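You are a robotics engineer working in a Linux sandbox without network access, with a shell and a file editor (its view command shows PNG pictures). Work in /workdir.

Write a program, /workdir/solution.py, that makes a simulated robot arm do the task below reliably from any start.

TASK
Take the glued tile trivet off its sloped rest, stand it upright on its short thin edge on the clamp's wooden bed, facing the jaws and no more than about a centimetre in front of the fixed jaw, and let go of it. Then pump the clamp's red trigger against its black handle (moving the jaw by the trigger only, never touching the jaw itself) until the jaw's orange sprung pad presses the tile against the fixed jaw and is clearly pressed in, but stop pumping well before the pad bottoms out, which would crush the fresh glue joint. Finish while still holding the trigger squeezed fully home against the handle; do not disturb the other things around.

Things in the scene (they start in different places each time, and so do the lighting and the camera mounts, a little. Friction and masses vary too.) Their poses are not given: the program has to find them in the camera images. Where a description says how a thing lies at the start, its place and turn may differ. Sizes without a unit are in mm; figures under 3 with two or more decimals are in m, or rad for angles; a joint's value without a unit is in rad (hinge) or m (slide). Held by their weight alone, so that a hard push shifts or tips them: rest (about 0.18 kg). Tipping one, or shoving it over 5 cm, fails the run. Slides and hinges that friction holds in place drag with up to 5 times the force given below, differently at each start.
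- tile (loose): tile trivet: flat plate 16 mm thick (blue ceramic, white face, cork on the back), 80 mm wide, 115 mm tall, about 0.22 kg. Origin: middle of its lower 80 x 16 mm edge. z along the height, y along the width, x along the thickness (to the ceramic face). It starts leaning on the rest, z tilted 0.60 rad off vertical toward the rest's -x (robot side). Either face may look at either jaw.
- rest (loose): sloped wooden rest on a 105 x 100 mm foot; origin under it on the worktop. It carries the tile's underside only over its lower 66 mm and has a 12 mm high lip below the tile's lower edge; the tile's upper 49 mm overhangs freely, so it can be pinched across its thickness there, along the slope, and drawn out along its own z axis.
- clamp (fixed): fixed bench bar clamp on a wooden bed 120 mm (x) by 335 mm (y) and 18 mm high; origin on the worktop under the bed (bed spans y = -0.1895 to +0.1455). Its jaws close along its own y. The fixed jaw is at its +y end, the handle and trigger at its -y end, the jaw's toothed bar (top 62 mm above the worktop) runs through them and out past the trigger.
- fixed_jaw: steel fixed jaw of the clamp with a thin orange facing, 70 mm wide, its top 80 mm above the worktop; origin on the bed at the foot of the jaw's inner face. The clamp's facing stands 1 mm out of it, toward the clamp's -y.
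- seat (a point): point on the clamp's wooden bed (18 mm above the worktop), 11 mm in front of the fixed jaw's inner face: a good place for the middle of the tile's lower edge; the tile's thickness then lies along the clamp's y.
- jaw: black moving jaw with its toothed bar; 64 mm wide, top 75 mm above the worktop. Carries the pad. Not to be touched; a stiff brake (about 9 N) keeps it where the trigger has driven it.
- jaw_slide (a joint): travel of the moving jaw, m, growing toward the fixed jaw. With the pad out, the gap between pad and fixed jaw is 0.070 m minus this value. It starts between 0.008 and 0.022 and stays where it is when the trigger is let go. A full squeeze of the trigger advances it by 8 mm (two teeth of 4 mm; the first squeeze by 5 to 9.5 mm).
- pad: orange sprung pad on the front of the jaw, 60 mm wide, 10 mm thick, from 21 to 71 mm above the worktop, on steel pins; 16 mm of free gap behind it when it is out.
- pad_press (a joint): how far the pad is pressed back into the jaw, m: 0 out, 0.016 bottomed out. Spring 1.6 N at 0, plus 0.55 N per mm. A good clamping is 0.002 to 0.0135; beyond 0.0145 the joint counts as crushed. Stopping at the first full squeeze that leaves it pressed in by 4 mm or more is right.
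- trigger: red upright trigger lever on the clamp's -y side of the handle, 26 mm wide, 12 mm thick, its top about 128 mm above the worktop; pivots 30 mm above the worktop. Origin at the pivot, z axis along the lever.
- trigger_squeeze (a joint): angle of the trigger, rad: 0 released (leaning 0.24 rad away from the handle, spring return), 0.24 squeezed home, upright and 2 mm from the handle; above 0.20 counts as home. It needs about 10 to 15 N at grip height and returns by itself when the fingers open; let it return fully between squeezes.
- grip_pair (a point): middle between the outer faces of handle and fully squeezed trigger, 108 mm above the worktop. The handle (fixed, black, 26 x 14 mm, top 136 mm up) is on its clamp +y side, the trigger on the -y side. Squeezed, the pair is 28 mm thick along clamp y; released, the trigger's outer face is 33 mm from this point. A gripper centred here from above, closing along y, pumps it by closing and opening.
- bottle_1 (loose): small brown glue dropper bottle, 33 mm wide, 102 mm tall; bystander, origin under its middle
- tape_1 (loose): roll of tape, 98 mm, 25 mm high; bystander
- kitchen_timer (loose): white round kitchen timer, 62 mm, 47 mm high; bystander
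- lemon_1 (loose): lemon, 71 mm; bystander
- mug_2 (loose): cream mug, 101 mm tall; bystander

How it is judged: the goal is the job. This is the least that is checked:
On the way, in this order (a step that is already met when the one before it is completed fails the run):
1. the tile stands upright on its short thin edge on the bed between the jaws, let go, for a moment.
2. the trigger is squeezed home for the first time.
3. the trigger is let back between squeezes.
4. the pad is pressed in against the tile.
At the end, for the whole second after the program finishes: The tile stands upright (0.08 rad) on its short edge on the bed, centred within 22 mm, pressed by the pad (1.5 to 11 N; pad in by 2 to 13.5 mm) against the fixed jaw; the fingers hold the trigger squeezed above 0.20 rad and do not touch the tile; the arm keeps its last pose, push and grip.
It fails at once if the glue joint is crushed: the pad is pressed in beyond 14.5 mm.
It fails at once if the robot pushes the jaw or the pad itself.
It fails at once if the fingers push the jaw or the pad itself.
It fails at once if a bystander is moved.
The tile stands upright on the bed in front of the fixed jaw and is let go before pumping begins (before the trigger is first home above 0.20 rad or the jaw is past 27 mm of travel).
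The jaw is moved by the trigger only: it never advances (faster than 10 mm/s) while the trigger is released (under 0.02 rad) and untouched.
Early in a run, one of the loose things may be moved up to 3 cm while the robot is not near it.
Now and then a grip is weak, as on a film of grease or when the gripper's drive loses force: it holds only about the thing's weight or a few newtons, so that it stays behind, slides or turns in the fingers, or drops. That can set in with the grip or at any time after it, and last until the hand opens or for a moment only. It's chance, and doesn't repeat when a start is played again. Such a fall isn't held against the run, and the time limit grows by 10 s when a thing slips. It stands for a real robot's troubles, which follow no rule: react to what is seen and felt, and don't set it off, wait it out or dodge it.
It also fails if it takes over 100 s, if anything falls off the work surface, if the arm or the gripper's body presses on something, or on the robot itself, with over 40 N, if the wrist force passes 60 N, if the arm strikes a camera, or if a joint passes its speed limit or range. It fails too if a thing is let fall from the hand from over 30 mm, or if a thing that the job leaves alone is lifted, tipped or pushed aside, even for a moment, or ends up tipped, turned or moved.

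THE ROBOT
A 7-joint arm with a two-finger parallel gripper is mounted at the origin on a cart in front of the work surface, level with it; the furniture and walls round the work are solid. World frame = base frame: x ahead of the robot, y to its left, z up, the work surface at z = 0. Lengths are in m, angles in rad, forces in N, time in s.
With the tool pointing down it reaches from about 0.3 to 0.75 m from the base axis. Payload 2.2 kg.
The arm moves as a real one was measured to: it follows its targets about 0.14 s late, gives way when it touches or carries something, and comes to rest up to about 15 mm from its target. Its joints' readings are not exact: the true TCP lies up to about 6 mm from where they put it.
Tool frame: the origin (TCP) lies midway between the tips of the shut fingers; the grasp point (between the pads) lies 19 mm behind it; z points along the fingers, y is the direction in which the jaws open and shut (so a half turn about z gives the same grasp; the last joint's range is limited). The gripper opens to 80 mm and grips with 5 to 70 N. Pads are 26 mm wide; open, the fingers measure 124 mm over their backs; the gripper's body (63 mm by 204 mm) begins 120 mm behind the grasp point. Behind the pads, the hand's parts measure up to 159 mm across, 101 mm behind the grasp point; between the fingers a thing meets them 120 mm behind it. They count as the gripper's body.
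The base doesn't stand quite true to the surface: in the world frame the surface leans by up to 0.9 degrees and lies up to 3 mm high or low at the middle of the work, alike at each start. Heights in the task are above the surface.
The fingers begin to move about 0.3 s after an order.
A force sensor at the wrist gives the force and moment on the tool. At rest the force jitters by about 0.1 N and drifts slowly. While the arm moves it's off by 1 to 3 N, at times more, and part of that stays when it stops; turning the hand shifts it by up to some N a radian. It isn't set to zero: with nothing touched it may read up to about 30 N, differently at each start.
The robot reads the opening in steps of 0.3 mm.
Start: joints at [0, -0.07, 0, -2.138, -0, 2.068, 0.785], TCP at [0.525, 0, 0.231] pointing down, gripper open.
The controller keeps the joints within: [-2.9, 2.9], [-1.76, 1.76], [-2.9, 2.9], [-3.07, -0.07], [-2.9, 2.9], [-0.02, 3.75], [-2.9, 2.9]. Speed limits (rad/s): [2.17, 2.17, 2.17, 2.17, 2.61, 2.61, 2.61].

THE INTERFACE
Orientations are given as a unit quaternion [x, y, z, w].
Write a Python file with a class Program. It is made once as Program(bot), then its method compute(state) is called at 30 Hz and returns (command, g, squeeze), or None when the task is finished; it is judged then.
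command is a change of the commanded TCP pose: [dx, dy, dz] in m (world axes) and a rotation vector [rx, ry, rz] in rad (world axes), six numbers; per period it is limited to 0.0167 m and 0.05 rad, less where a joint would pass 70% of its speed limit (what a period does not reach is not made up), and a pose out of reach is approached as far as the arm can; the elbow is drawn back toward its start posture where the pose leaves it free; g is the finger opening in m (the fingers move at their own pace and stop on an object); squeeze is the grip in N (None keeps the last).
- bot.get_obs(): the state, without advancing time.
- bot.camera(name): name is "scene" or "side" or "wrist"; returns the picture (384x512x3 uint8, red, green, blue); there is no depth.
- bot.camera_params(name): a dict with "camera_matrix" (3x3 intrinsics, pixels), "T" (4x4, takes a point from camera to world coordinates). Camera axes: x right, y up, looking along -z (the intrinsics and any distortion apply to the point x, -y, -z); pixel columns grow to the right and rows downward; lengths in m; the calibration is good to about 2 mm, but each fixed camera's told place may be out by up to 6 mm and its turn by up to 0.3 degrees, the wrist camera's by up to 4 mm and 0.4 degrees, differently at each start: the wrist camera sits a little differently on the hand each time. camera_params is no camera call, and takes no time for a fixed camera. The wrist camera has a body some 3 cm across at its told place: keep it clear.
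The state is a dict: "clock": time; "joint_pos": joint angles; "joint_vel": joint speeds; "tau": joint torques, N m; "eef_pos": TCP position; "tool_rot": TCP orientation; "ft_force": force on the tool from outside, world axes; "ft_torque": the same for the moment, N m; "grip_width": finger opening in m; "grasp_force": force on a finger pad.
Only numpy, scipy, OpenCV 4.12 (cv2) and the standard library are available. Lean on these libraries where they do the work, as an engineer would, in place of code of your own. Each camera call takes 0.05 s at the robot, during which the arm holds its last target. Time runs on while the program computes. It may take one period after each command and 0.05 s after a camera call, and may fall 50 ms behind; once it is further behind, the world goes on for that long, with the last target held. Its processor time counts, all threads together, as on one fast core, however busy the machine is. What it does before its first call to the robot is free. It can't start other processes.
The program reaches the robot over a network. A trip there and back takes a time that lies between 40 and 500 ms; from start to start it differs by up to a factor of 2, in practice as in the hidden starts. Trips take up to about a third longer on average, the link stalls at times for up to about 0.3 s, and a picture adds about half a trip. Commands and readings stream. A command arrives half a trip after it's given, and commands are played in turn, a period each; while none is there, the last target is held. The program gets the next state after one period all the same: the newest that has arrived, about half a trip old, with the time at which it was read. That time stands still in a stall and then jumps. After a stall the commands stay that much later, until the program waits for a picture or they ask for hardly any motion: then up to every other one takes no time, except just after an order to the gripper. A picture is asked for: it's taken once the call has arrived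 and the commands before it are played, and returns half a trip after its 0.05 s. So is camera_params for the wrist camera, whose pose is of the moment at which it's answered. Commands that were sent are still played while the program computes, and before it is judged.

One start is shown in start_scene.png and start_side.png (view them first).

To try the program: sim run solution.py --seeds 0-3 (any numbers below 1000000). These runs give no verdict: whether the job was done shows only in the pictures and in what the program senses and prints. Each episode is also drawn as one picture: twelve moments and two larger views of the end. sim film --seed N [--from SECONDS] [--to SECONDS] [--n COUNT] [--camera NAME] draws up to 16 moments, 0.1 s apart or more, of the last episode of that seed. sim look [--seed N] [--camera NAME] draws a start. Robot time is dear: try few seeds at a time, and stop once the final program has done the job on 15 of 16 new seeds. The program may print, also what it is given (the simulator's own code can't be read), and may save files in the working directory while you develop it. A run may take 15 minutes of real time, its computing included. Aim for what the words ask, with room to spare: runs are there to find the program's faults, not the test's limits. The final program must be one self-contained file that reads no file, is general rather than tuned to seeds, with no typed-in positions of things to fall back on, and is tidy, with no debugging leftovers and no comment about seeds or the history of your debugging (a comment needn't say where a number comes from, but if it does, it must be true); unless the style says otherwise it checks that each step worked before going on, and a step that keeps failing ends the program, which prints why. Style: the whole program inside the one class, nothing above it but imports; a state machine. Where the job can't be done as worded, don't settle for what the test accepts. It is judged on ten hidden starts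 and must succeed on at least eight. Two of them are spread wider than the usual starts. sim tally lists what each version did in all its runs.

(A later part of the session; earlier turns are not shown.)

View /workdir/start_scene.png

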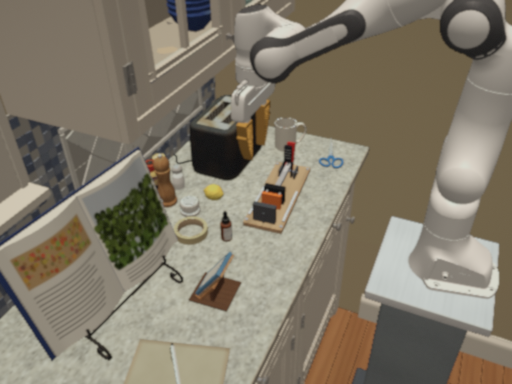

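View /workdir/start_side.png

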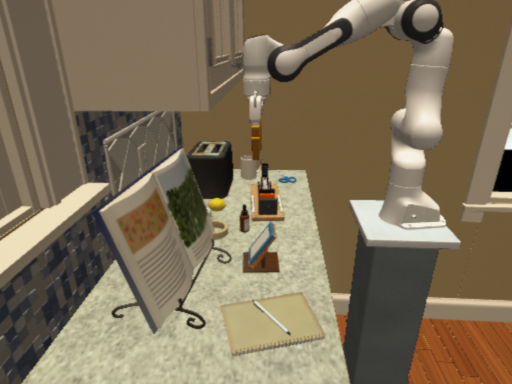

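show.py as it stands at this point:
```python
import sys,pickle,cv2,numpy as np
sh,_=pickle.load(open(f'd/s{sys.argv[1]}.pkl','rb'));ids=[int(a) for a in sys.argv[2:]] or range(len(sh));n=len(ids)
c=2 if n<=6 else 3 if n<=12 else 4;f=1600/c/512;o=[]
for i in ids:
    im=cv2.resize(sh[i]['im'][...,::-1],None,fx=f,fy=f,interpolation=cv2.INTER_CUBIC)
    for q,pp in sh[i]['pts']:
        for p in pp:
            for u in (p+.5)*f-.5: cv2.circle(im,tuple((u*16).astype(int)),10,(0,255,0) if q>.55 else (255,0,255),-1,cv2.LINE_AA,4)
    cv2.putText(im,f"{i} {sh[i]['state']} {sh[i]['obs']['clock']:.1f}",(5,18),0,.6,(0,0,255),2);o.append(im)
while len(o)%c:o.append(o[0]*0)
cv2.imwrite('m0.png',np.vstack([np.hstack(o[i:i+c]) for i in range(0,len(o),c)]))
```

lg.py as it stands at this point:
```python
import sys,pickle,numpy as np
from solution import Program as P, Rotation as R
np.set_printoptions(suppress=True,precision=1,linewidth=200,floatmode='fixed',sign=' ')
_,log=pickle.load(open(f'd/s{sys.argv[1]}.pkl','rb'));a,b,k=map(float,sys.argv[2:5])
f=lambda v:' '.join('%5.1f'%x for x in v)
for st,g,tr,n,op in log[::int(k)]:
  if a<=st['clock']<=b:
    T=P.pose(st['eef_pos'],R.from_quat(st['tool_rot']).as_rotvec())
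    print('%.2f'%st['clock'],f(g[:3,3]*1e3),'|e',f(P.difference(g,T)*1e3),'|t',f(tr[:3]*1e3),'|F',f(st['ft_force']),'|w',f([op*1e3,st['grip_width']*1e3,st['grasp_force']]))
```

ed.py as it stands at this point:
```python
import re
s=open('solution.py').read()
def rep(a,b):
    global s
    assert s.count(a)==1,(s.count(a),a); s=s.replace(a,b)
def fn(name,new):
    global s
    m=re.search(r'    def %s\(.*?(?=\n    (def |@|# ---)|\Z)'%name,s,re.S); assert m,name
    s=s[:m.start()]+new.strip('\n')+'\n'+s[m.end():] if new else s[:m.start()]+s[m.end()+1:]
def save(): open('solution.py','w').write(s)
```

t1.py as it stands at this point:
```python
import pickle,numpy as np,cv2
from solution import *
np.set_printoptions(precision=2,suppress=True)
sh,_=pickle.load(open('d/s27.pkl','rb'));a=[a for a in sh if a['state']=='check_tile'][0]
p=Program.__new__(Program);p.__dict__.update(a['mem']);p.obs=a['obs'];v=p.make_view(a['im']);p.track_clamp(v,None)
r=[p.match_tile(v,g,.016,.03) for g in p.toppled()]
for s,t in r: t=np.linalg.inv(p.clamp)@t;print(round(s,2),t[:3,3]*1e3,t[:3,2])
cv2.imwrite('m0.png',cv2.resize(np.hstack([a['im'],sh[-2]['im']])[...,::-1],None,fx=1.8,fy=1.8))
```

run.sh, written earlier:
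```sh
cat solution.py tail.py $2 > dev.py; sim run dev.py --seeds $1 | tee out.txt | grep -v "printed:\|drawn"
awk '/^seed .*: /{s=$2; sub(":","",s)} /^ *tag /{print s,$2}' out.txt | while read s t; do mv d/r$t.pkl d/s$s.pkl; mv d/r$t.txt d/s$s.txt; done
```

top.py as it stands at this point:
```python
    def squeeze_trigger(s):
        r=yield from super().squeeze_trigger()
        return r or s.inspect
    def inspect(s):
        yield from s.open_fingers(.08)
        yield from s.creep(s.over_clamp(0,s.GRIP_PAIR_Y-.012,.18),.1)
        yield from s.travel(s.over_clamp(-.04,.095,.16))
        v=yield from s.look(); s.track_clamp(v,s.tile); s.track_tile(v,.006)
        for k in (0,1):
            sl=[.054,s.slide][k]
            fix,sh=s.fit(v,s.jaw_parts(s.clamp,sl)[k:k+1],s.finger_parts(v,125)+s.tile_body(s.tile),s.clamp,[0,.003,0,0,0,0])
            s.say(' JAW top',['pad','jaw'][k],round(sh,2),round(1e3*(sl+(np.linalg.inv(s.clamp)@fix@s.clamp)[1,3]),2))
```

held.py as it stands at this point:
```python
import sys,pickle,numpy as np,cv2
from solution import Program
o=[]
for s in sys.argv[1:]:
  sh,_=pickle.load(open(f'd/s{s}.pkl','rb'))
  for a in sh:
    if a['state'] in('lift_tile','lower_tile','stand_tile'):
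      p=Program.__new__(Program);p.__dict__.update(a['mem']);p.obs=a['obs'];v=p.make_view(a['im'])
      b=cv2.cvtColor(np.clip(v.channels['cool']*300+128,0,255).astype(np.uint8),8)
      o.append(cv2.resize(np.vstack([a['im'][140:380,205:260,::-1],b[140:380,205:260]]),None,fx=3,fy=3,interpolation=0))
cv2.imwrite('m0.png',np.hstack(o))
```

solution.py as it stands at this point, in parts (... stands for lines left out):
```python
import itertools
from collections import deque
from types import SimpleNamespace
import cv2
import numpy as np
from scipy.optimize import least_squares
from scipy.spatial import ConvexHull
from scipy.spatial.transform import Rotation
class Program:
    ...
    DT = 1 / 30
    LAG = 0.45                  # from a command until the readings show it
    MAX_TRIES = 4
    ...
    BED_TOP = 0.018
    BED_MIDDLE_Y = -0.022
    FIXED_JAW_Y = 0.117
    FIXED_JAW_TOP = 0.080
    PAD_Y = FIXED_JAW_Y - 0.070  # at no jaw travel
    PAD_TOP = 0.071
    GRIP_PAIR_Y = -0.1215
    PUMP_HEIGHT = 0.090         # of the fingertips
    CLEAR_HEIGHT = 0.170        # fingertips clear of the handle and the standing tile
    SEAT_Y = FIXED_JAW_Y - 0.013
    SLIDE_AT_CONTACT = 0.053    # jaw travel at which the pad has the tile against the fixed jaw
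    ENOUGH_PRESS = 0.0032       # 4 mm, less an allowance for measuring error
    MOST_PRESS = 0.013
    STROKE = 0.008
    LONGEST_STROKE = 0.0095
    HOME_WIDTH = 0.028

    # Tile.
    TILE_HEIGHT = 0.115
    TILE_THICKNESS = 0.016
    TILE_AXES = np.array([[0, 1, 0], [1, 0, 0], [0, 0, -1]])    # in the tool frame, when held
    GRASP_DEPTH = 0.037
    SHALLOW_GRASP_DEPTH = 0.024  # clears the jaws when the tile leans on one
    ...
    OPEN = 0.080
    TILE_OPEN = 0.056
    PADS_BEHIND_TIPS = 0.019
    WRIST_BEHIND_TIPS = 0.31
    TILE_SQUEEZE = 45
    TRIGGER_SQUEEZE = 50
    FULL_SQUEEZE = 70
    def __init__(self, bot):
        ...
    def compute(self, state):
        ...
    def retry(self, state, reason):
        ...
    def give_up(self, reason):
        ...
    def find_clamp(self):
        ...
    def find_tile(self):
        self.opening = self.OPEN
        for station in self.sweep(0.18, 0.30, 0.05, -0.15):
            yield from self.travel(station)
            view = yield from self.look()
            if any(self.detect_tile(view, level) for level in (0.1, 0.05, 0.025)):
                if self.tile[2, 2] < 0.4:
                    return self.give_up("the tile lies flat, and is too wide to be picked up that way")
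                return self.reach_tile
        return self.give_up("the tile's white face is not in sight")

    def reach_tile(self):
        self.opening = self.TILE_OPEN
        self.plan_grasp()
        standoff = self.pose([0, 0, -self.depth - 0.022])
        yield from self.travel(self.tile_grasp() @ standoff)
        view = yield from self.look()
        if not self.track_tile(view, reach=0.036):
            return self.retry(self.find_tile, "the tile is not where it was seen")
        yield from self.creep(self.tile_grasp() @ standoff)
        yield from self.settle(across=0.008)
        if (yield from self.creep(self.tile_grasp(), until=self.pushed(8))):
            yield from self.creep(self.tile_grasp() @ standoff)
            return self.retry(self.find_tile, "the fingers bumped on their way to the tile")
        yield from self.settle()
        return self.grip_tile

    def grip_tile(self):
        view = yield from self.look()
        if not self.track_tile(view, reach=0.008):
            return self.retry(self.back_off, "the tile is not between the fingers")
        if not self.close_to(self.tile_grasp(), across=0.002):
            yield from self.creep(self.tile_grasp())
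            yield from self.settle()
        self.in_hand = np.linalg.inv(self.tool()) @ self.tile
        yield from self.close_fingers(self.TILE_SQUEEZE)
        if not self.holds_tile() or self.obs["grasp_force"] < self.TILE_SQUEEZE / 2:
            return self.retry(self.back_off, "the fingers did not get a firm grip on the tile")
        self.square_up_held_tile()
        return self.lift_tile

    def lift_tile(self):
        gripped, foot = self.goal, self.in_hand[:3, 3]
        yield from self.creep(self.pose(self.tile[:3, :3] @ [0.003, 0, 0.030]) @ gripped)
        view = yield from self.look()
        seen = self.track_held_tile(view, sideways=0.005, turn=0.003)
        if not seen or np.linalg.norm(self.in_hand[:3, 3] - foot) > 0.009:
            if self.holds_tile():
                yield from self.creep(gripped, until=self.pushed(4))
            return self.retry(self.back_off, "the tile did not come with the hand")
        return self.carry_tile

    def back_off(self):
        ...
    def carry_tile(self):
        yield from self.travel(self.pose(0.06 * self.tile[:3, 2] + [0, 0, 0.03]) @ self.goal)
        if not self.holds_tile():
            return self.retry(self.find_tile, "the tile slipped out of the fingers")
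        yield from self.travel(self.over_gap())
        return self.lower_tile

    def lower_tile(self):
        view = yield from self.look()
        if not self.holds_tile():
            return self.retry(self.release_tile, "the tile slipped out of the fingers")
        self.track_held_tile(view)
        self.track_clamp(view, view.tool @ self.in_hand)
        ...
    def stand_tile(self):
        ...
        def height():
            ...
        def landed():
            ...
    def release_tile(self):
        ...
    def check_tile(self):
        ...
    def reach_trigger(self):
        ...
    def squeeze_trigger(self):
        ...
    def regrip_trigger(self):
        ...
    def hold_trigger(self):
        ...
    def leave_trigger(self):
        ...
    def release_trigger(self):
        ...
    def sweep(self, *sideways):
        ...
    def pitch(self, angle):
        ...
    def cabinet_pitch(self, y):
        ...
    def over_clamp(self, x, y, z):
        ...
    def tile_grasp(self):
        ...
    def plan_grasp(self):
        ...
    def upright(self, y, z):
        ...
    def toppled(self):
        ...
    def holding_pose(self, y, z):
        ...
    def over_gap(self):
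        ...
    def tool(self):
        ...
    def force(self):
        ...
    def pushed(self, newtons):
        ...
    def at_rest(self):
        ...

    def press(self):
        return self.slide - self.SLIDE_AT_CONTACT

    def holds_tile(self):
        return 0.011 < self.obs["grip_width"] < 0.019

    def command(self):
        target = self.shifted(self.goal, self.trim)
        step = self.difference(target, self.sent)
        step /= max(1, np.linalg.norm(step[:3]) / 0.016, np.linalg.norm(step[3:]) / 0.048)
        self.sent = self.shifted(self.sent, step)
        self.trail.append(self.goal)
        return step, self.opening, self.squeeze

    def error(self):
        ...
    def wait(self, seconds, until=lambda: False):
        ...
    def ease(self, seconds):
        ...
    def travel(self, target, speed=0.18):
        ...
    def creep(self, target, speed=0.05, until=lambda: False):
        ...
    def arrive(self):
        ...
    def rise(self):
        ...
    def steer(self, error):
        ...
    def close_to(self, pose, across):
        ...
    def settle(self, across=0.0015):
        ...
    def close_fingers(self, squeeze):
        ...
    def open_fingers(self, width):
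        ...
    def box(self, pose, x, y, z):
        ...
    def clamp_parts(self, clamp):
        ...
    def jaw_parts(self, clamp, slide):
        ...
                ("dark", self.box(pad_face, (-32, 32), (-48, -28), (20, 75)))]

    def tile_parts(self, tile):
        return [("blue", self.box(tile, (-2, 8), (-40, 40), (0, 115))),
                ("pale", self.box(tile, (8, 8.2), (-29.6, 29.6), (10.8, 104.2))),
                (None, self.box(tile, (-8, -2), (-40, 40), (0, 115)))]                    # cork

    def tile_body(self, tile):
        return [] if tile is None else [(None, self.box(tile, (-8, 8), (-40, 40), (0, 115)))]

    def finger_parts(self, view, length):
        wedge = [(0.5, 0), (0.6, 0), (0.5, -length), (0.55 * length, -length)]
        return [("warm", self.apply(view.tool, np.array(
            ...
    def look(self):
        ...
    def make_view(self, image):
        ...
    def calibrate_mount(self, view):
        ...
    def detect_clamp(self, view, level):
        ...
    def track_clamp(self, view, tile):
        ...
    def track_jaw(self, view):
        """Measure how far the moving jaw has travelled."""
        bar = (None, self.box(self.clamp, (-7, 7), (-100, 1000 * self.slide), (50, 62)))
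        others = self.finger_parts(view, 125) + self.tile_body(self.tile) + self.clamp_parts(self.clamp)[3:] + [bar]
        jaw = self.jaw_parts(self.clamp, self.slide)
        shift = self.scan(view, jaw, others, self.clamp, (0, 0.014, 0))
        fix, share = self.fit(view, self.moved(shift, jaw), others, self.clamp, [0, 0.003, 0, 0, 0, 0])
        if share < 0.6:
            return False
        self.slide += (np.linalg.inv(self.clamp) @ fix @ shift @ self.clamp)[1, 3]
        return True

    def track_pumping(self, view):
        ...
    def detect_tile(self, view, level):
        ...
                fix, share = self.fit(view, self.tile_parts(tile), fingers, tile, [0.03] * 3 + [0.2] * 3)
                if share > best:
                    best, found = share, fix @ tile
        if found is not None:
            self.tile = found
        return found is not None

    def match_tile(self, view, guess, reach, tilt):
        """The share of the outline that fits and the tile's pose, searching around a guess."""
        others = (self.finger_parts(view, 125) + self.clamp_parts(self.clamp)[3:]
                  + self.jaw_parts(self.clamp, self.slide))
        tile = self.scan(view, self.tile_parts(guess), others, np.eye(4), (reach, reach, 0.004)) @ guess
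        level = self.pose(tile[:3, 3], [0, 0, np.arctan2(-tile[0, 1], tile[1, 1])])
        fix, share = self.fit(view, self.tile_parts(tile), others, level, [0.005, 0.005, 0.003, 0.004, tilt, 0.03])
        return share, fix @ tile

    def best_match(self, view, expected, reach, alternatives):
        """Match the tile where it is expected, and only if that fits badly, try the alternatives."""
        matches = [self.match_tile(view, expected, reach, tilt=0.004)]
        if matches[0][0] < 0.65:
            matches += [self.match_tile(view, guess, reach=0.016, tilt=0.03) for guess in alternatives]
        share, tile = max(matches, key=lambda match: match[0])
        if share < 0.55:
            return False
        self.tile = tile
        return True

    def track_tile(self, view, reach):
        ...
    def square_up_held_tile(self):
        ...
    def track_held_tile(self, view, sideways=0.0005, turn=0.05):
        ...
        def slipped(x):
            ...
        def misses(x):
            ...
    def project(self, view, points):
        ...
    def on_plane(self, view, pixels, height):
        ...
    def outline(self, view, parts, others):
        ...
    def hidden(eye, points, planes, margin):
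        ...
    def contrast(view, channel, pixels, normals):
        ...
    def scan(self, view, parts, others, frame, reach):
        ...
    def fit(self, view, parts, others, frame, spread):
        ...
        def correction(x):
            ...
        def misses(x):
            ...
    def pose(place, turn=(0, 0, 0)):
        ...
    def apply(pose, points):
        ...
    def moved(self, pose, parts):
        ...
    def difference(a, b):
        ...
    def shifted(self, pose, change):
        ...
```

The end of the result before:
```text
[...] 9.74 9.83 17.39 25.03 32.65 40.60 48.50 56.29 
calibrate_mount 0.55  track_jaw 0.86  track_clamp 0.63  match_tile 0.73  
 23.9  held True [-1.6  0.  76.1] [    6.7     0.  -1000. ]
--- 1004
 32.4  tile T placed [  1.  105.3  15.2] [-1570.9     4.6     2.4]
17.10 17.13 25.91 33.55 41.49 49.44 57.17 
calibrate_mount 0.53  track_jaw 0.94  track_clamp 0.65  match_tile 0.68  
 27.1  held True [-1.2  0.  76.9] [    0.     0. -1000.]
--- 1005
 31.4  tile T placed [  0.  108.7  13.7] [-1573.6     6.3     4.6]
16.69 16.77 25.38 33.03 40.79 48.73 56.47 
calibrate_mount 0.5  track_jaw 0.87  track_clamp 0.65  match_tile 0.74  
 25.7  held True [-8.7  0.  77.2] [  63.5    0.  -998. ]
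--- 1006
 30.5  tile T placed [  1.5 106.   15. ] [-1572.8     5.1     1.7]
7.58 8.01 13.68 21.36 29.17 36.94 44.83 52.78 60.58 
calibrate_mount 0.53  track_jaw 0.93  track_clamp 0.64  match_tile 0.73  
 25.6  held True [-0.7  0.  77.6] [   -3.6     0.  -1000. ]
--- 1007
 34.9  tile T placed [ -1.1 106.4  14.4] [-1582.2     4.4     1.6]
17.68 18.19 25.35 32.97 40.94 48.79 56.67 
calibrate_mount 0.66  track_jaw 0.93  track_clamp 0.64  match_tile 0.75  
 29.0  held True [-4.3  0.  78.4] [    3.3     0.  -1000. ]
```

```bash
cd /workdir; for s in 1001 1002; do grep match_tile d/s$s.txt | awk '{printf "%s:%s ",$1,$4}'; echo; done; grep -E "held|pre |tile T" d/s1005.txt
python3 show.py 1001 2 3; cp m0.png a.png; python3 show.py 1002 2 3; cp m0.png b.png; python3 show.py 1005 4 6; cp m0.png c.png
cp d/s1003.pkl d/k1003.pkl; sed -i 's/squeeze_trigger/hold_trigger/' top.py; bash run.sh 1003 top.py; tail -8 d/s1003.txt
python3 - <<'E'
import cv2,numpy as np,pickle
from solution import Program
cv2.imwrite('m0.png',np.vstack([cv2.imread(f+'.png') for f in 'abc']))
sh,_=pickle.load(open('d/s1003.pkl','rb'));rows=[]
for a in ([a for a in sh if a['state']=='lower_tile'][0],sh[-1]):
    p=Program.__new__(Program);p.__dict__.update(a['mem']);p.obs=a['obs'];v=p.make_view(a['im']);p.track_clamp(v,None)
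    ys,xs=np.meshgrid(.14-np.arange(1500)/1e4,.04-np.arange(500)/1e4)
    o=cv2.remap(a['im'][...,::-1].copy(),p.project(v,p.apply(p.clamp,np.stack([xs,ys,xs*0+.071],-1))).astype(np.float32),None,cv2.INTER_CUBIC)
    for y in range(0,140,5): c=(140-y)*10;cv2.line(o,(c,20),(c,40),(255,0,0));cv2.putText(o,str(y),(c-10,15),0,.45,(255,0,0))
    rows.append(o)
    if a['state']=='lower_tile':
      for k in(0,1): fix,s=p.fit(v,p.jaw_parts(p.clamp,p.slide)[k:k+1],p.finger_parts(v,125),p.clamp,[0,.003,0,0,0,0]);print('unpressed',k,s,1e3*(p.slide+(np.linalg.inv(p.clamp)@fix@p.clamp)[1,3]))
cv2.imwrite('m1.png',np.vstack(rows))
E
```

View /workdir/m0.png

View /workdir/m1.png

```text
10.1:0.74 14.8:0.64 14.8:0.25 14.8:0.37 14.8:0.76 14.8:0.74 14.8:0.61 14.8:0.61 14.8:0.57 33.5:1.0 
9.7:0.64 9.7:0.24 9.7:0.7 9.7:0.75 9.7:0.7 9.7:0.64 9.7:0.63 9.7:0.63 14.1:0.68 31.7:1.0 
  6.1  tile True [453.7 329.    9.1] [-409.8 -614.    12.2]
 10.0  tile True [459.9 321.4  13. ] [-407.1 -615.1   16.1] in clamp [-87.8 409.8  15.3] [-387.7 -602.7    7.5]
 13.8  tile True [459.5 321.7  14.9] [-417.  -617.1   20.1] in clamp [-88.1 410.   17.2] [-397.5 -604.7   11.4]
 15.1  pre  [-8.   1.1 76.8] [  63.2   -0.2 -998. ] [  -9.9 1000.    -0.8]
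 16.9  held True [-8.6  0.  77.2] [  63.2    0.  -998. ]
 21.9  held True [-8.6  0.  77.2] [  63.5    0.  -998. ]
 25.7  held True [-8.7  0.  77.2] [  63.5    0.  -998. ]
 31.4  tile T placed [  0.  108.7  13.7] [-1573.6     6.3     4.6]
seed 1003: ran (65.45 s, 0.89 s of it while the program computed)
  peaks (forces smoothed over 0.04 s; joint_speed as a share of its limit): {'wrist_N': 9.76, 'joint_speed': 0.32}
    tag 3076
    Trying again: the fingers did not get a firm grip on the tile.
    Done: trigger held home, pad pressed in by about 3.2 mm.
1 run
 63.9  clamp True [462.3 -68.5  -3.8   8.8   2.2 187.6] slide 56.22
 63.9    fit match_tile 0.94 [-0.2  0.4  2.6  2.5  3.  -5.7] 19ms
 63.9  tile True [445.1  38.2  11.1] [-1391.3     8.3     8.8] in clamp [  3.  108.2  13.9] [-1579.     -0.6    10.2]
 63.9    fit inspect 0.98 [-0.  -0.5  0.   0.  -0.   0. ] 16ms
 63.9  JAW top pad 0.98 53.49
 63.9    fit inspect 0.85 [-0.   0.2  0.   0.  -0.   0. ] 15ms
 63.9  JAW top jaw 0.85 56.43
 63.9 == None w 80.1 F 0.0 err [ -3.5   3.2   3.7   3.1 -19.4 -15.9]
unpressed 0 1.0 9.233697556484636
unpressed 1 0.9176470588235294 9.093092819440443
```

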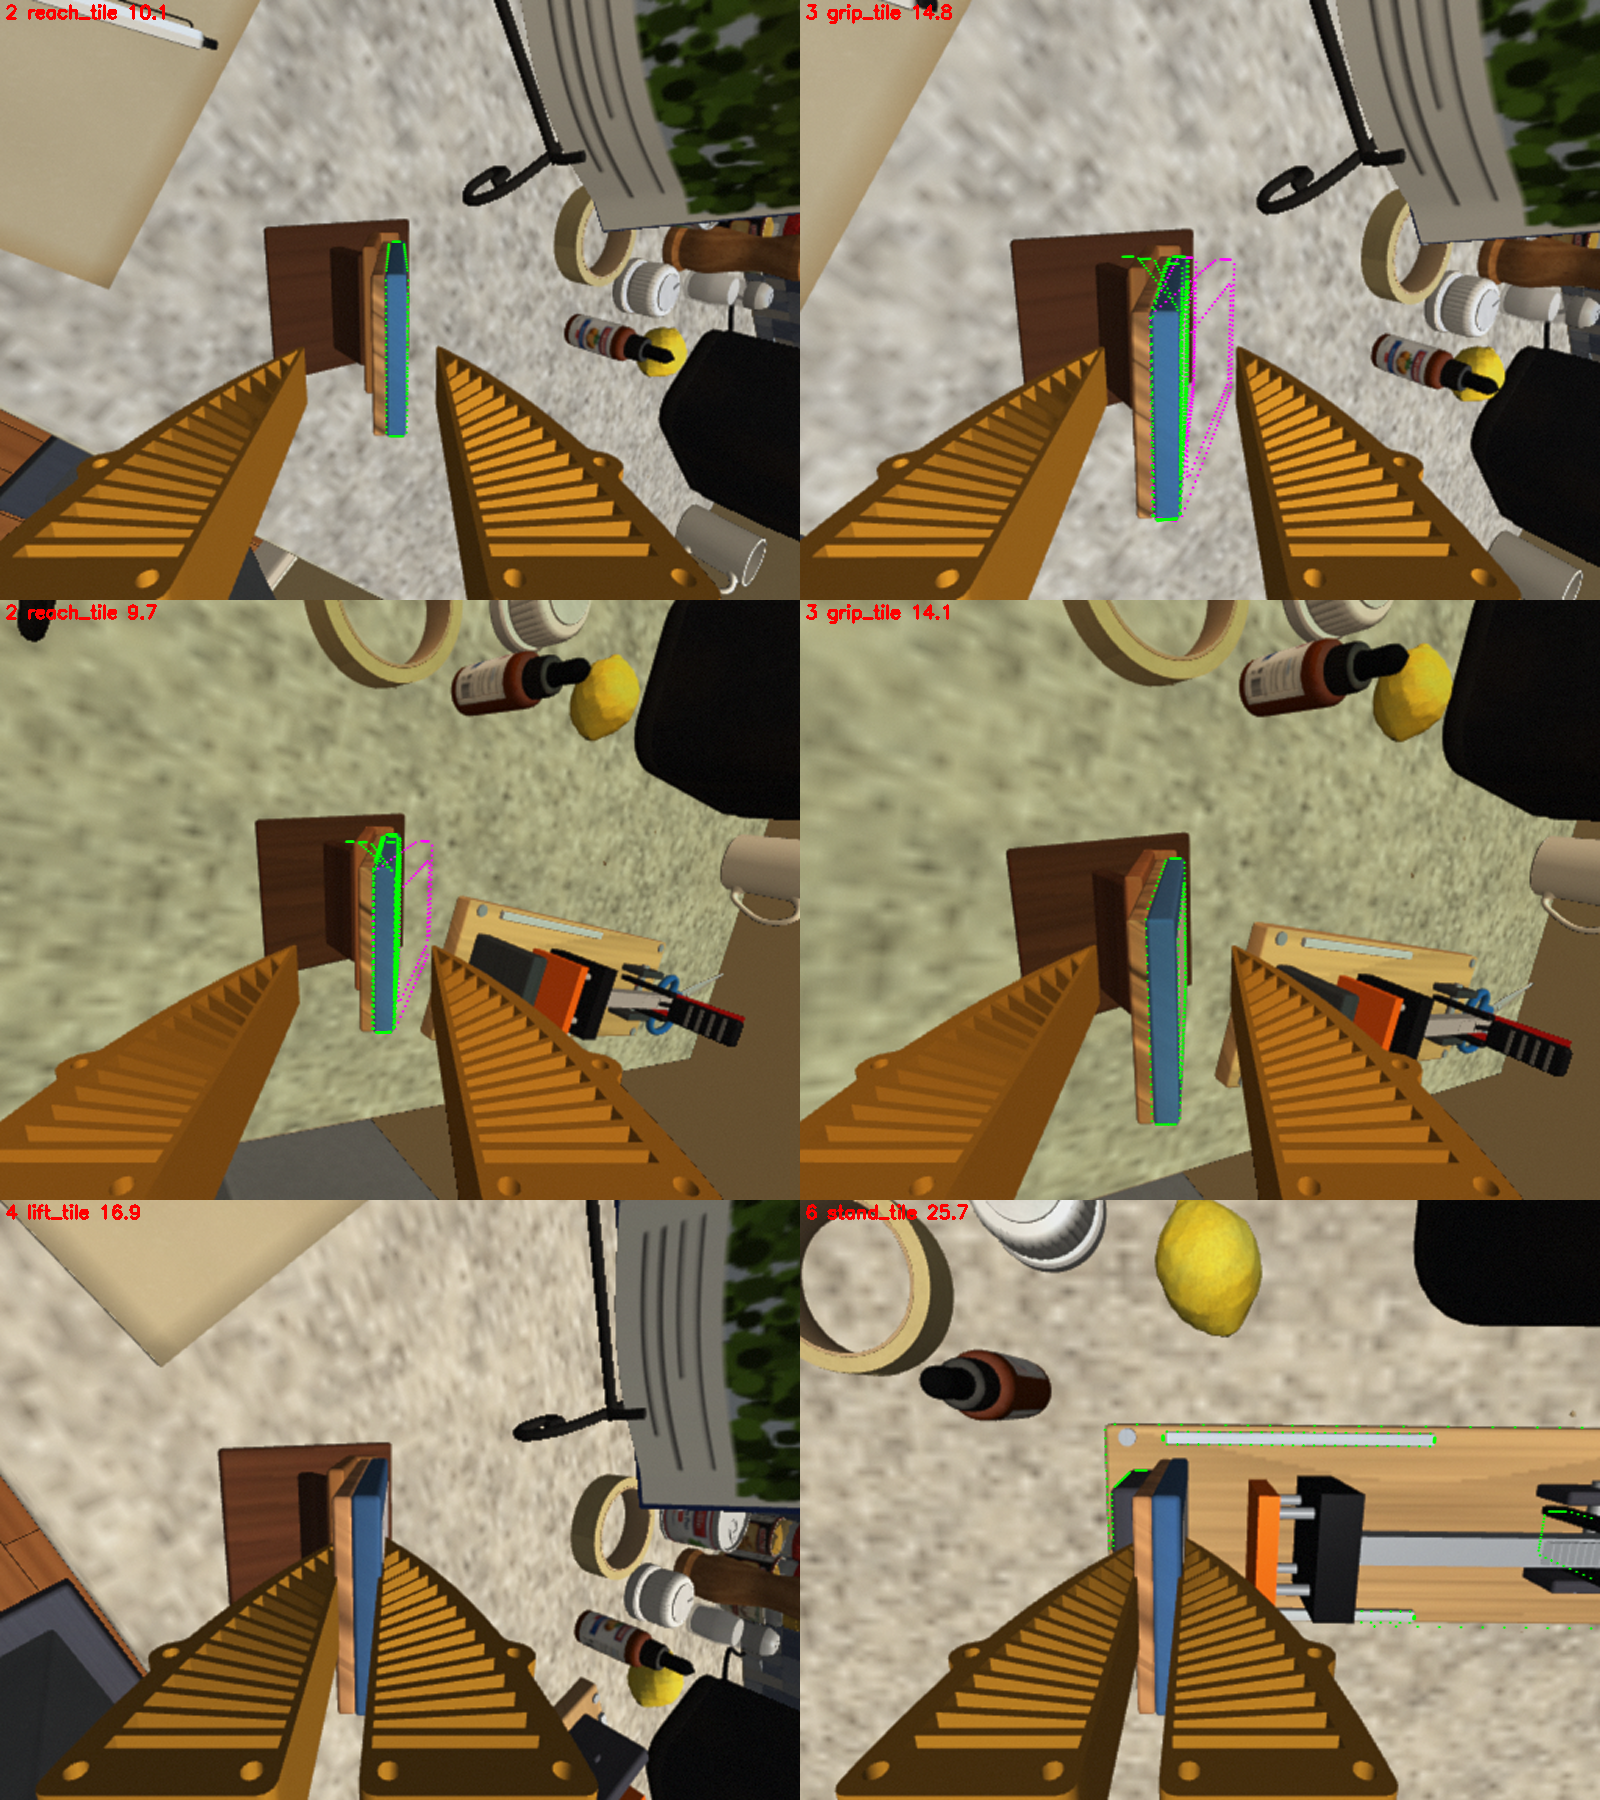

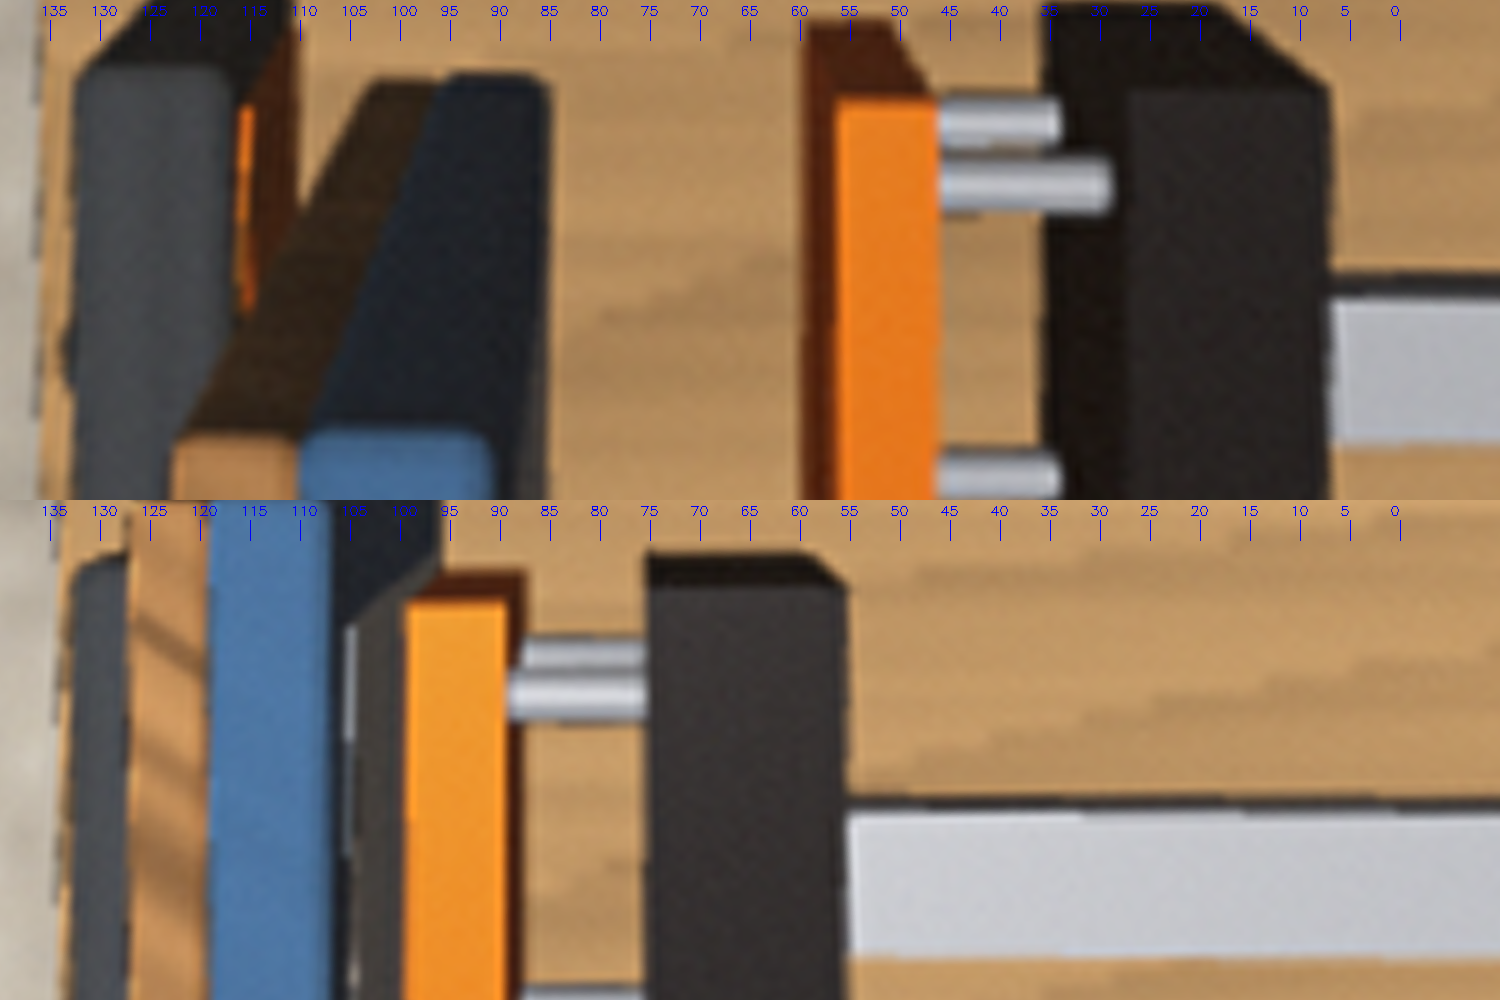

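```bash
cd /workdir; grep -B3 -A3 RETRY d/s1003.txt; python3 lg.py 1003 12.8 15.5 5 | cut -c1-5,85-; cat > e8.py <<'E'
from ed import *
rep("ENOUGH_PRESS = 0.0032 ","ENOUGH_PRESS = 0.0028 ")
fn('match_tile','''
    def match_tile(self, view, guess, reach, tilt):
        """The share of the outline that fits and the tile's pose, searching around a guess."""
        others = (self.finger_parts(view, 125) + self.clamp_parts(self.clamp)[3:]
                  + self.jaw_parts(self.clamp, self.slide))
        ceramic, panel, cork = self.tile_parts(guess)
        eye = (np.linalg.inv(guess) @ view.tool @ self.mount)[:3, 3]
        face_in_view = eye[0] > 0.2 * np.linalg.norm(eye)
        parts = [ceramic, panel, cork] if face_in_view else [ceramic, cork]
        shift = self.scan(view, parts, others, np.eye(4), (reach, reach, 0.004))
        level = shift @ self.pose(guess[:3, 3], [0, 0, np.arctan2(-guess[0, 1], guess[1, 1])])
        fix, share = self.fit(view, self.moved(shift, parts), others, level, [0.005, 0.005, 0.003, 0.004, tilt, 0.03])
        return share, fix @ shift @ guess
''')
rep("if matches[0][0] < 0.65:","if matches[0][0] < 0.75:")
rep('''(-40, 40), (0, 115))),
                ("pale", self.box(tile, (8, 8.2), (-29.6, 29.6), (10.8, 104.2))),
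                (None, self.box(tile, (-8, -2), (-40, 40), (0, 115)))]                    # cork''','''(-40, 40), (0, 115))),                     # ceramic
                ("pale", self.box(tile, (8, 8.2), (-29.6, 29.6), (10.8, 104.2))),           # white panel
                (None, self.box(tile, (-8, -2), (-40, 40), (0, 115)))]                      # cork''')
save()
E
python3 e8.py; cat > t2.py <<'E'
import pickle,numpy as np
from solution import *
np.set_printoptions(precision=1,suppress=True);rng=np.random.default_rng(0)
for s in [22,25,28,29,21]+list(range(1000,1008)):
  sh,_=pickle.load(open(f'd/s{s}.pkl','rb'));out=[];t=None
  for st,r in(('reach_tile',.036),('grip_tile',.008)):
    a=[a for a in sh if a['state']==st][0]
    p=Program.__new__(Program);p.__dict__.update(a['mem']);p.obs=a['obs'];v=p.make_view(a['im'])
    g=p.tile if t is None else t
    q,t=p.match_tile(v,g,r,.004);out+=[round(q,2),round(np.arccos(t[2,2]),3),(np.linalg.inv(v.tool)@t)[:3,3]*1e3]
    if r>.03:
      e=[]
      for k in range(8):
        an=rng.uniform(0,6.3);p.tile=p.shifted(g,np.r_[.03*np.cos(an),.03*np.sin(an),0,0,0,rng.uniform(-.15,.15)])
        ok=p.track_tile(v,r);e.append(np.linalg.norm((p.tile-t)@[0,0,.08,1])*1e3 if ok else -1)
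  print(s,*out,'moved:',np.array(e))
E
python3 t2.py
```

```text
 12.8 shot 3 err [-1.2  0.2  0.8  2.7  2.5 -1.7] w 55.9 F 0.0 [-0.1  6.2  5. ]
 12.8    fit match_tile 0.77 [ 0.6  0.2  0.2  2.3 -8.3  7.4] 23ms
 12.8  tile True [528.5 219.1  15.8] [-1081.5  -609.     12.2] in clamp [119.6 272.4  18.6] [-1263.9  -609.9     6.9]
 14.2 RETRY the fingers did not get a firm grip on the tile
 14.2 == back_off w 15.6 F 7.7 err [-1.8  0.3  0.4  5.4  6.  -6.9]
 16.8 shot 4 err [-2.   2.   3.7 -3.   9.9 -9.7] w 55.9 F 0.0 [0.4 6.2 5.1]
 16.8    fit match_tile 0.76 [-0.4  0.1  1.8  3.   2.   5. ] 27ms
12.93|F   0.0   6.1   5.3 |w   0.0  55.9   0.0
13.09|F   0.1   6.3   5.2 |w   0.0  55.9   0.0
13.25|F  -0.0   6.4   5.3 |w   0.0  55.9   0.0
13.42|F  -0.1   6.3   5.3 |w   0.0  45.2   0.0
13.59|F   0.1   6.3   5.0 |w   0.0  27.8   0.0
13.75|F   0.2   6.4   5.1 |w   0.0  13.9  45.0
13.91|F   0.2   6.5   4.7 |w   0.0  13.9  45.1
14.07|F  -0.1   6.6   4.7 |w   0.0  15.6   7.7
14.26|F  -0.2   6.6   4.7 |w  56.0  15.6   7.7
14.43|F  -0.4   6.6   4.6 |w  56.0  15.6   7.7
14.59|F  -0.5   6.8   4.7 |w  56.0  15.6   7.7
14.75|F  -0.5   6.6   4.6 |w  56.0  15.6   7.7
14.92|F  -0.1   6.3   5.3 |w  56.0  27.3   0.0
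15.08|F  -0.0   6.3   5.2 |w  56.0  43.7   0.0
15.26|F   0.0   6.5   4.9 |w  56.0  55.4   0.0
15.42|F   0.2   6.6   4.9 |w  56.0  55.9   0.0
22 0.93 0.615 [  1.2  11.3 136.1] 0.56 0.61 [-3.5 -3.6 77.3] moved: [ 0.7 11.5  7.6  2.1  7.4 12.3 10.4 11.2]
25 0.89 0.61 [  0.4   8.4 135.8] 0.61 0.611 [-1.7 -0.3 75.7] moved: [0.6 2.4 7.  1.3 2.6 1.4 2.3 1.8]
28 0.96 0.617 [ -6.8  11.5 138.4] 0.89 0.623 [-10.1   0.5  75.6] moved: [2.5 5.1 0.4 0.4 0.6 0.6 3.6 2.2]
29 0.95 0.603 [  1.8   4.5 132.6] 0.53 0.602 [-3.8 -3.9 77.3] moved: [ 2.2  1.3  9.7  6.5  2.4 10.6 10.5  2.1]
21 0.87 0.609 [  6.7   8.6 135.1] 0.53 0.604 [-0.4 -0.1 74.2] moved: [1.9 2.7 5.6 2.8 1.9 0.9 2.5 0.9]
1000 0.94 0.613 [  1.3   9.3 141.1] 0.6 0.616 [-3.6  2.4 69.3] moved: [0.2 0.3 1.1 1.3 1.7 1.1 1.1 2.4]
1001 0.92 0.61 [ -1.    7.3 133.1] 0.67 0.603 [-1.9 -4.8 75.8] moved: [ 3.   3.3  0.7  3.1  7.2  2.9  3.  10. ]
1002 0.83 0.598 [  2.5   5.7 130.1] 0.55 0.592 [-4.2 -3.1 75.4] moved: [ 6.6  1.4  5.  11.3  2.2  0.3  2.5  1.9]
1003 0.94 0.601 [ -0.8   4.2 133.5] 0.59 0.598 [-0.9 -0.8 76.7] moved: [1.7 0.4 0.1 1.1 0.1 0.9 1.4 0.1]
1004 0.81 0.595 [  3.3   7.2 136.6] 0.53 0.589 [-0.3  0.  79.6] moved: [6.  7.3 7.2 5.8 2.5 7.1 5.7 0.8]
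1005 1.0 0.616 [ -1.4  11.3 138.2] 0.7 0.609 [-8.1  0.1 76.4] moved: [0.2 1.3 9.8 2.5 0.5 1.9 6.8 2.5]
1006 0.63 0.598 [  1.1   6.1 140.3] 0.5 0.595 [-3.9 -1.3 82. ] moved: [14.   2.4  2.6  0.2  8.6  6.   0.2  4.9]
1007 0.94 0.61 [  2.2   6.6 133.2] 0.68 0.614 [-2.9 -2.7 76.3] moved: [8.3 0.4 5.  1.8 3.2 0.7 1.8 8.4]
```

```bash
cd /workdir; cat > e9.py <<'E'
from ed import *
rep("        ceramic, panel, cork = self.tile_parts(guess)\n","")
rep("[ceramic, panel, cork] if face_in_view else [ceramic, cork]","self.tile_parts(guess) if face_in_view else self.rim_parts(guess)")
rep("    def tile_body(self",'''    def rim_parts(self, tile):
        """The ceramic's top and side, which are all that shows clearly from edge on."""
        return [("blue", self.box(tile, (-2, 7.5), (-40, 40), (114, 115))),
                ("blue", self.box(tile, (-2, 7.5), (39, 40), (0, 115)))]

    def tile_body(self''')
rep("eye[0] > 0.2 *","eye[0] > 0.25 *")
rep("0.004, tilt, 0.03])","0.004, tilt, 0.05])")
rep("""        if not self.holds_tile() or self.obs["grasp_force"] < self.TILE_SQUEEZE / 2:""","        if not self.holds_firmly():")
rep("if not seen or np.linalg.norm(self.in_hand[:3, 3] - foot) > 0.009:","if not seen or not self.holds_firmly() or np.linalg.norm(self.in_hand[:3, 3] - foot) > 0.009:")
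rep('"the tile did not come with the hand"','"the tile did not come firmly with the hand"')
rep("    def command(self):",'''    def holds_firmly(self):
        return self.holds_tile() and self.obs["grasp_force"] > self.TILE_SQUEEZE / 2

    def command(self):''')
save()
E
python3 e9.py; python3 t2.py; sed -i 's/s27.pkl/s27.pkl/' t1.py; python3 t1.py | cut -c1-4 | xargs
```

```text
22 0.9 0.617 [  1.   11.6 136.3] 0.79 0.623 [-3.5 -1.9 78.5] moved: [ 8.6 10.1  0.8  0.8 -1.   7.3  9.3  6.9]
25 0.79 0.61 [  0.7   8.6 135.3] 0.72 0.615 [-1.5  0.6 75.3] moved: [ 0.1  0.4 -1.   0.7  0.5  1.4  0.9  0. ]
28 0.84 0.618 [ -6.6  11.8 137.3] 0.73 0.623 [-9.9  0.8 74.9] moved: [ 0.4 -1.   0.   0.1  0.2  0.2  0.   0.5]
29 0.81 0.609 [  2.    5.2 132.1] 0.68 0.614 [-3.6 -2.1 77. ] moved: [ 0.6  0.1  8.8  8.9  2.5 -1.   0.6  1.5]
21 0.78 0.609 [  6.9   8.8 134.4] 0.65 0.614 [-0.2  1.5 74.1] moved: [ 0.7  0.5  0.3 -1.   1.1  0.3  0.3  0.1]
1000 0.9 0.615 [  1.2   9.6 141.2] 0.78 0.62 [-3.8  3.1 69.8] moved: [ 0.3 11.8  0.2 -1.   0.4  0.6  0.6  0.6]
1001 0.76 0.61 [ -1.    7.5 133.1] 0.73 0.616 [-1.4 -2.9 75.4] moved: [ 0.2  0.9  0.1  0.9 -1.   0.1  1.   8.6]
1002 0.73 0.598 [  2.3   5.7 130.9] 0.77 0.604 [-4.7 -1.6 78.1] moved: [ 1.3  0.1 -1.   8.3  1.1  0.8  0.4  0.6]
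1003 0.85 0.601 [ -0.8   4.4 133.6] 0.78 0.607 [-0.7  0.4 77. ] moved: [0.2 0.4 0.3 0.3 0.6 0.4 0.  2.9]
1004 0.66 0.602 [  3.4   8.1 136.2] 0.64 0.606 [ 2.5  2.7 76.2] moved: [1.7 1.5 0.7 0.5 1.3 1.9 0.4 7.1]
1005 0.88 0.616 [ -0.9  11.4 135.8] 0.8 0.621 [-7.6  2.  75.3] moved: [ 0.  -1.   0.   0.1  0.1  0.5  9.9  0.9]
1006 0.78 0.606 [  2.1   7.3 138.5] 0.66 0.611 [-0.5  1.5 77.4] moved: [-1.   0.3  0.3  0.3  0.8  0.1  0.1  0. ]
1007 0.71 0.61 [  2.1   6.7 133.8] 0.7 0.615 [-2.8 -2.3 75.9] moved: [ 7.1  0.2  1.6  0.7  0.3  0.6  0.9 -1. ]
0.25 0.22 0.25 0.08 0.06 0.12 0.11 0.08 0.18 0.2 0.53 0.58 0.45 0.65 0.83 0.82
```

```bash
cd /workdir; cat > e10.py <<'E'
from ed import *
rep("(39, 40), (0, 115)))]","(39, 40), (0, 115))),\n                (None, self.box(tile, (-3, 8.5), (38, 41), (113, 116)))]    # hides their common edge")
rep("if matches[0][0] < 0.75:","if matches[0][0] < 0.7:")
rep("        if share < 0.55:\n            return False\n        self.tile","        if share < 0.6:\n            return False\n        self.tile")
rep("""        yield from self.travel(self.tile_grasp() @ standoff)
        view = yield from self.look()
        if not self.track_tile(view, reach=0.036):
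""","""        planned = self.tile_grasp()
        yield from self.travel(planned @ standoff)
        view = yield from self.look()
        if not self.track_tile(view, reach=0.036) or np.linalg.norm((self.tile_grasp() - planned)[:3, 3]) > 0.017:
""")
rep("self.track_tile(view, reach=0.008)","self.track_tile(view, reach=0.012)")
rep("(reach, reach, 0.004))","(reach, reach, 0.006))")
save()
E
python3 e10.py; sed -i "s/('grip_tile',.008)/('grip_tile',.012)/; s/\.03\*np/.012*np/g; s/-.15,.15/-.08,.08/" t2.py; python3 t2.py;  python3 t1.py | cut -c1-4 | xargs
```

```text
22 0.98 0.616 [  1.4  11.5 135.2] 0.91 0.622 [-3.2 -1.8 77.2] moved: [ 0.3 13.7  2.1  2.7  2.7 13.8 13.8  0.3]
25 0.97 0.61 [  0.6   8.6 135.5] 0.89 0.615 [-1.4  0.6 75.2] moved: [0.  1.6 1.7 0.5 0.2 2.9 1.9 1.6]
28 1.0 0.618 [ -6.5  11.8 137.3] 0.87 0.623 [-9.8  0.8 74.7] moved: [0.2 0.4 1.3 0.1 0.  0.4 0.7 0.5]
29 1.0 0.609 [  2.1   5.3 131.7] 0.87 0.614 [-3.6 -2.1 76.9] moved: [3.3 0.3 0.3 0.3 3.5 0.4 0.3 0.7]
21 0.88 0.61 [  7.    8.9 133.9] 0.82 0.614 [-0.2  1.5 74.2] moved: [2.  3.8 0.7 3.3 3.7 0.2 3.8 1.2]
1000 0.99 0.615 [  1.5   9.6 140. ] 0.89 0.621 [-3.5  3.3 68.7] moved: [0.7 2.6 1.5 1.9 1.8 2.3 2.7 2.3]
1001 0.93 0.61 [ -1.    7.5 132.9] 0.88 0.616 [-1.4 -2.9 75.5] moved: [2.6 1.3 0.5 1.9 0.3 2.  1.2 0.7]
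1002 0.79 0.598 [  2.9   5.9 129.3] 0.89 0.605 [-4.2 -1.4 76.3] moved: [1.5 0.  0.6 1.2 0.  1.  1.  1. ]
1003 0.94 0.601 [ -0.7   4.4 133.1] 0.87 0.607 [-0.6  0.5 76.7] moved: [1.5 0.1 0.5 0.9 1.1 0.4 0.3 1.6]
1004 0.82 0.602 [  3.5   8.1 135.9] 0.79 0.606 [ 2.6  2.7 76. ] moved: [3.5 2.8 3.5 0.3 1.6 1.7 0.8 1.2]
1005 1.0 0.617 [ -1.2  11.5 137. ] 0.94 0.622 [-7.6  2.  75.8] moved: [0.  2.6 0.1 1.9 0.3 3.4 0.2 2.4]
1006 0.88 0.606 [  2.3   7.3 137.8] 0.81 0.611 [-0.5  1.6 77. ] moved: [2.6 2.6 1.9 0.9 2.2 2.6 0.8 0.5]
1007 0.9 0.61 [  2.2   6.8 133.5] 0.87 0.615 [-2.7 -2.2 75.5] moved: [1.8 0.9 4.8 0.9 1.5 1.3 0.9 1. ]
0.18 0.22 0.26 0.08 0.06 0.11 0.11 0.08 0.23 0.67 0.68 0.74 0.58 0.69 0.99 0.89
```

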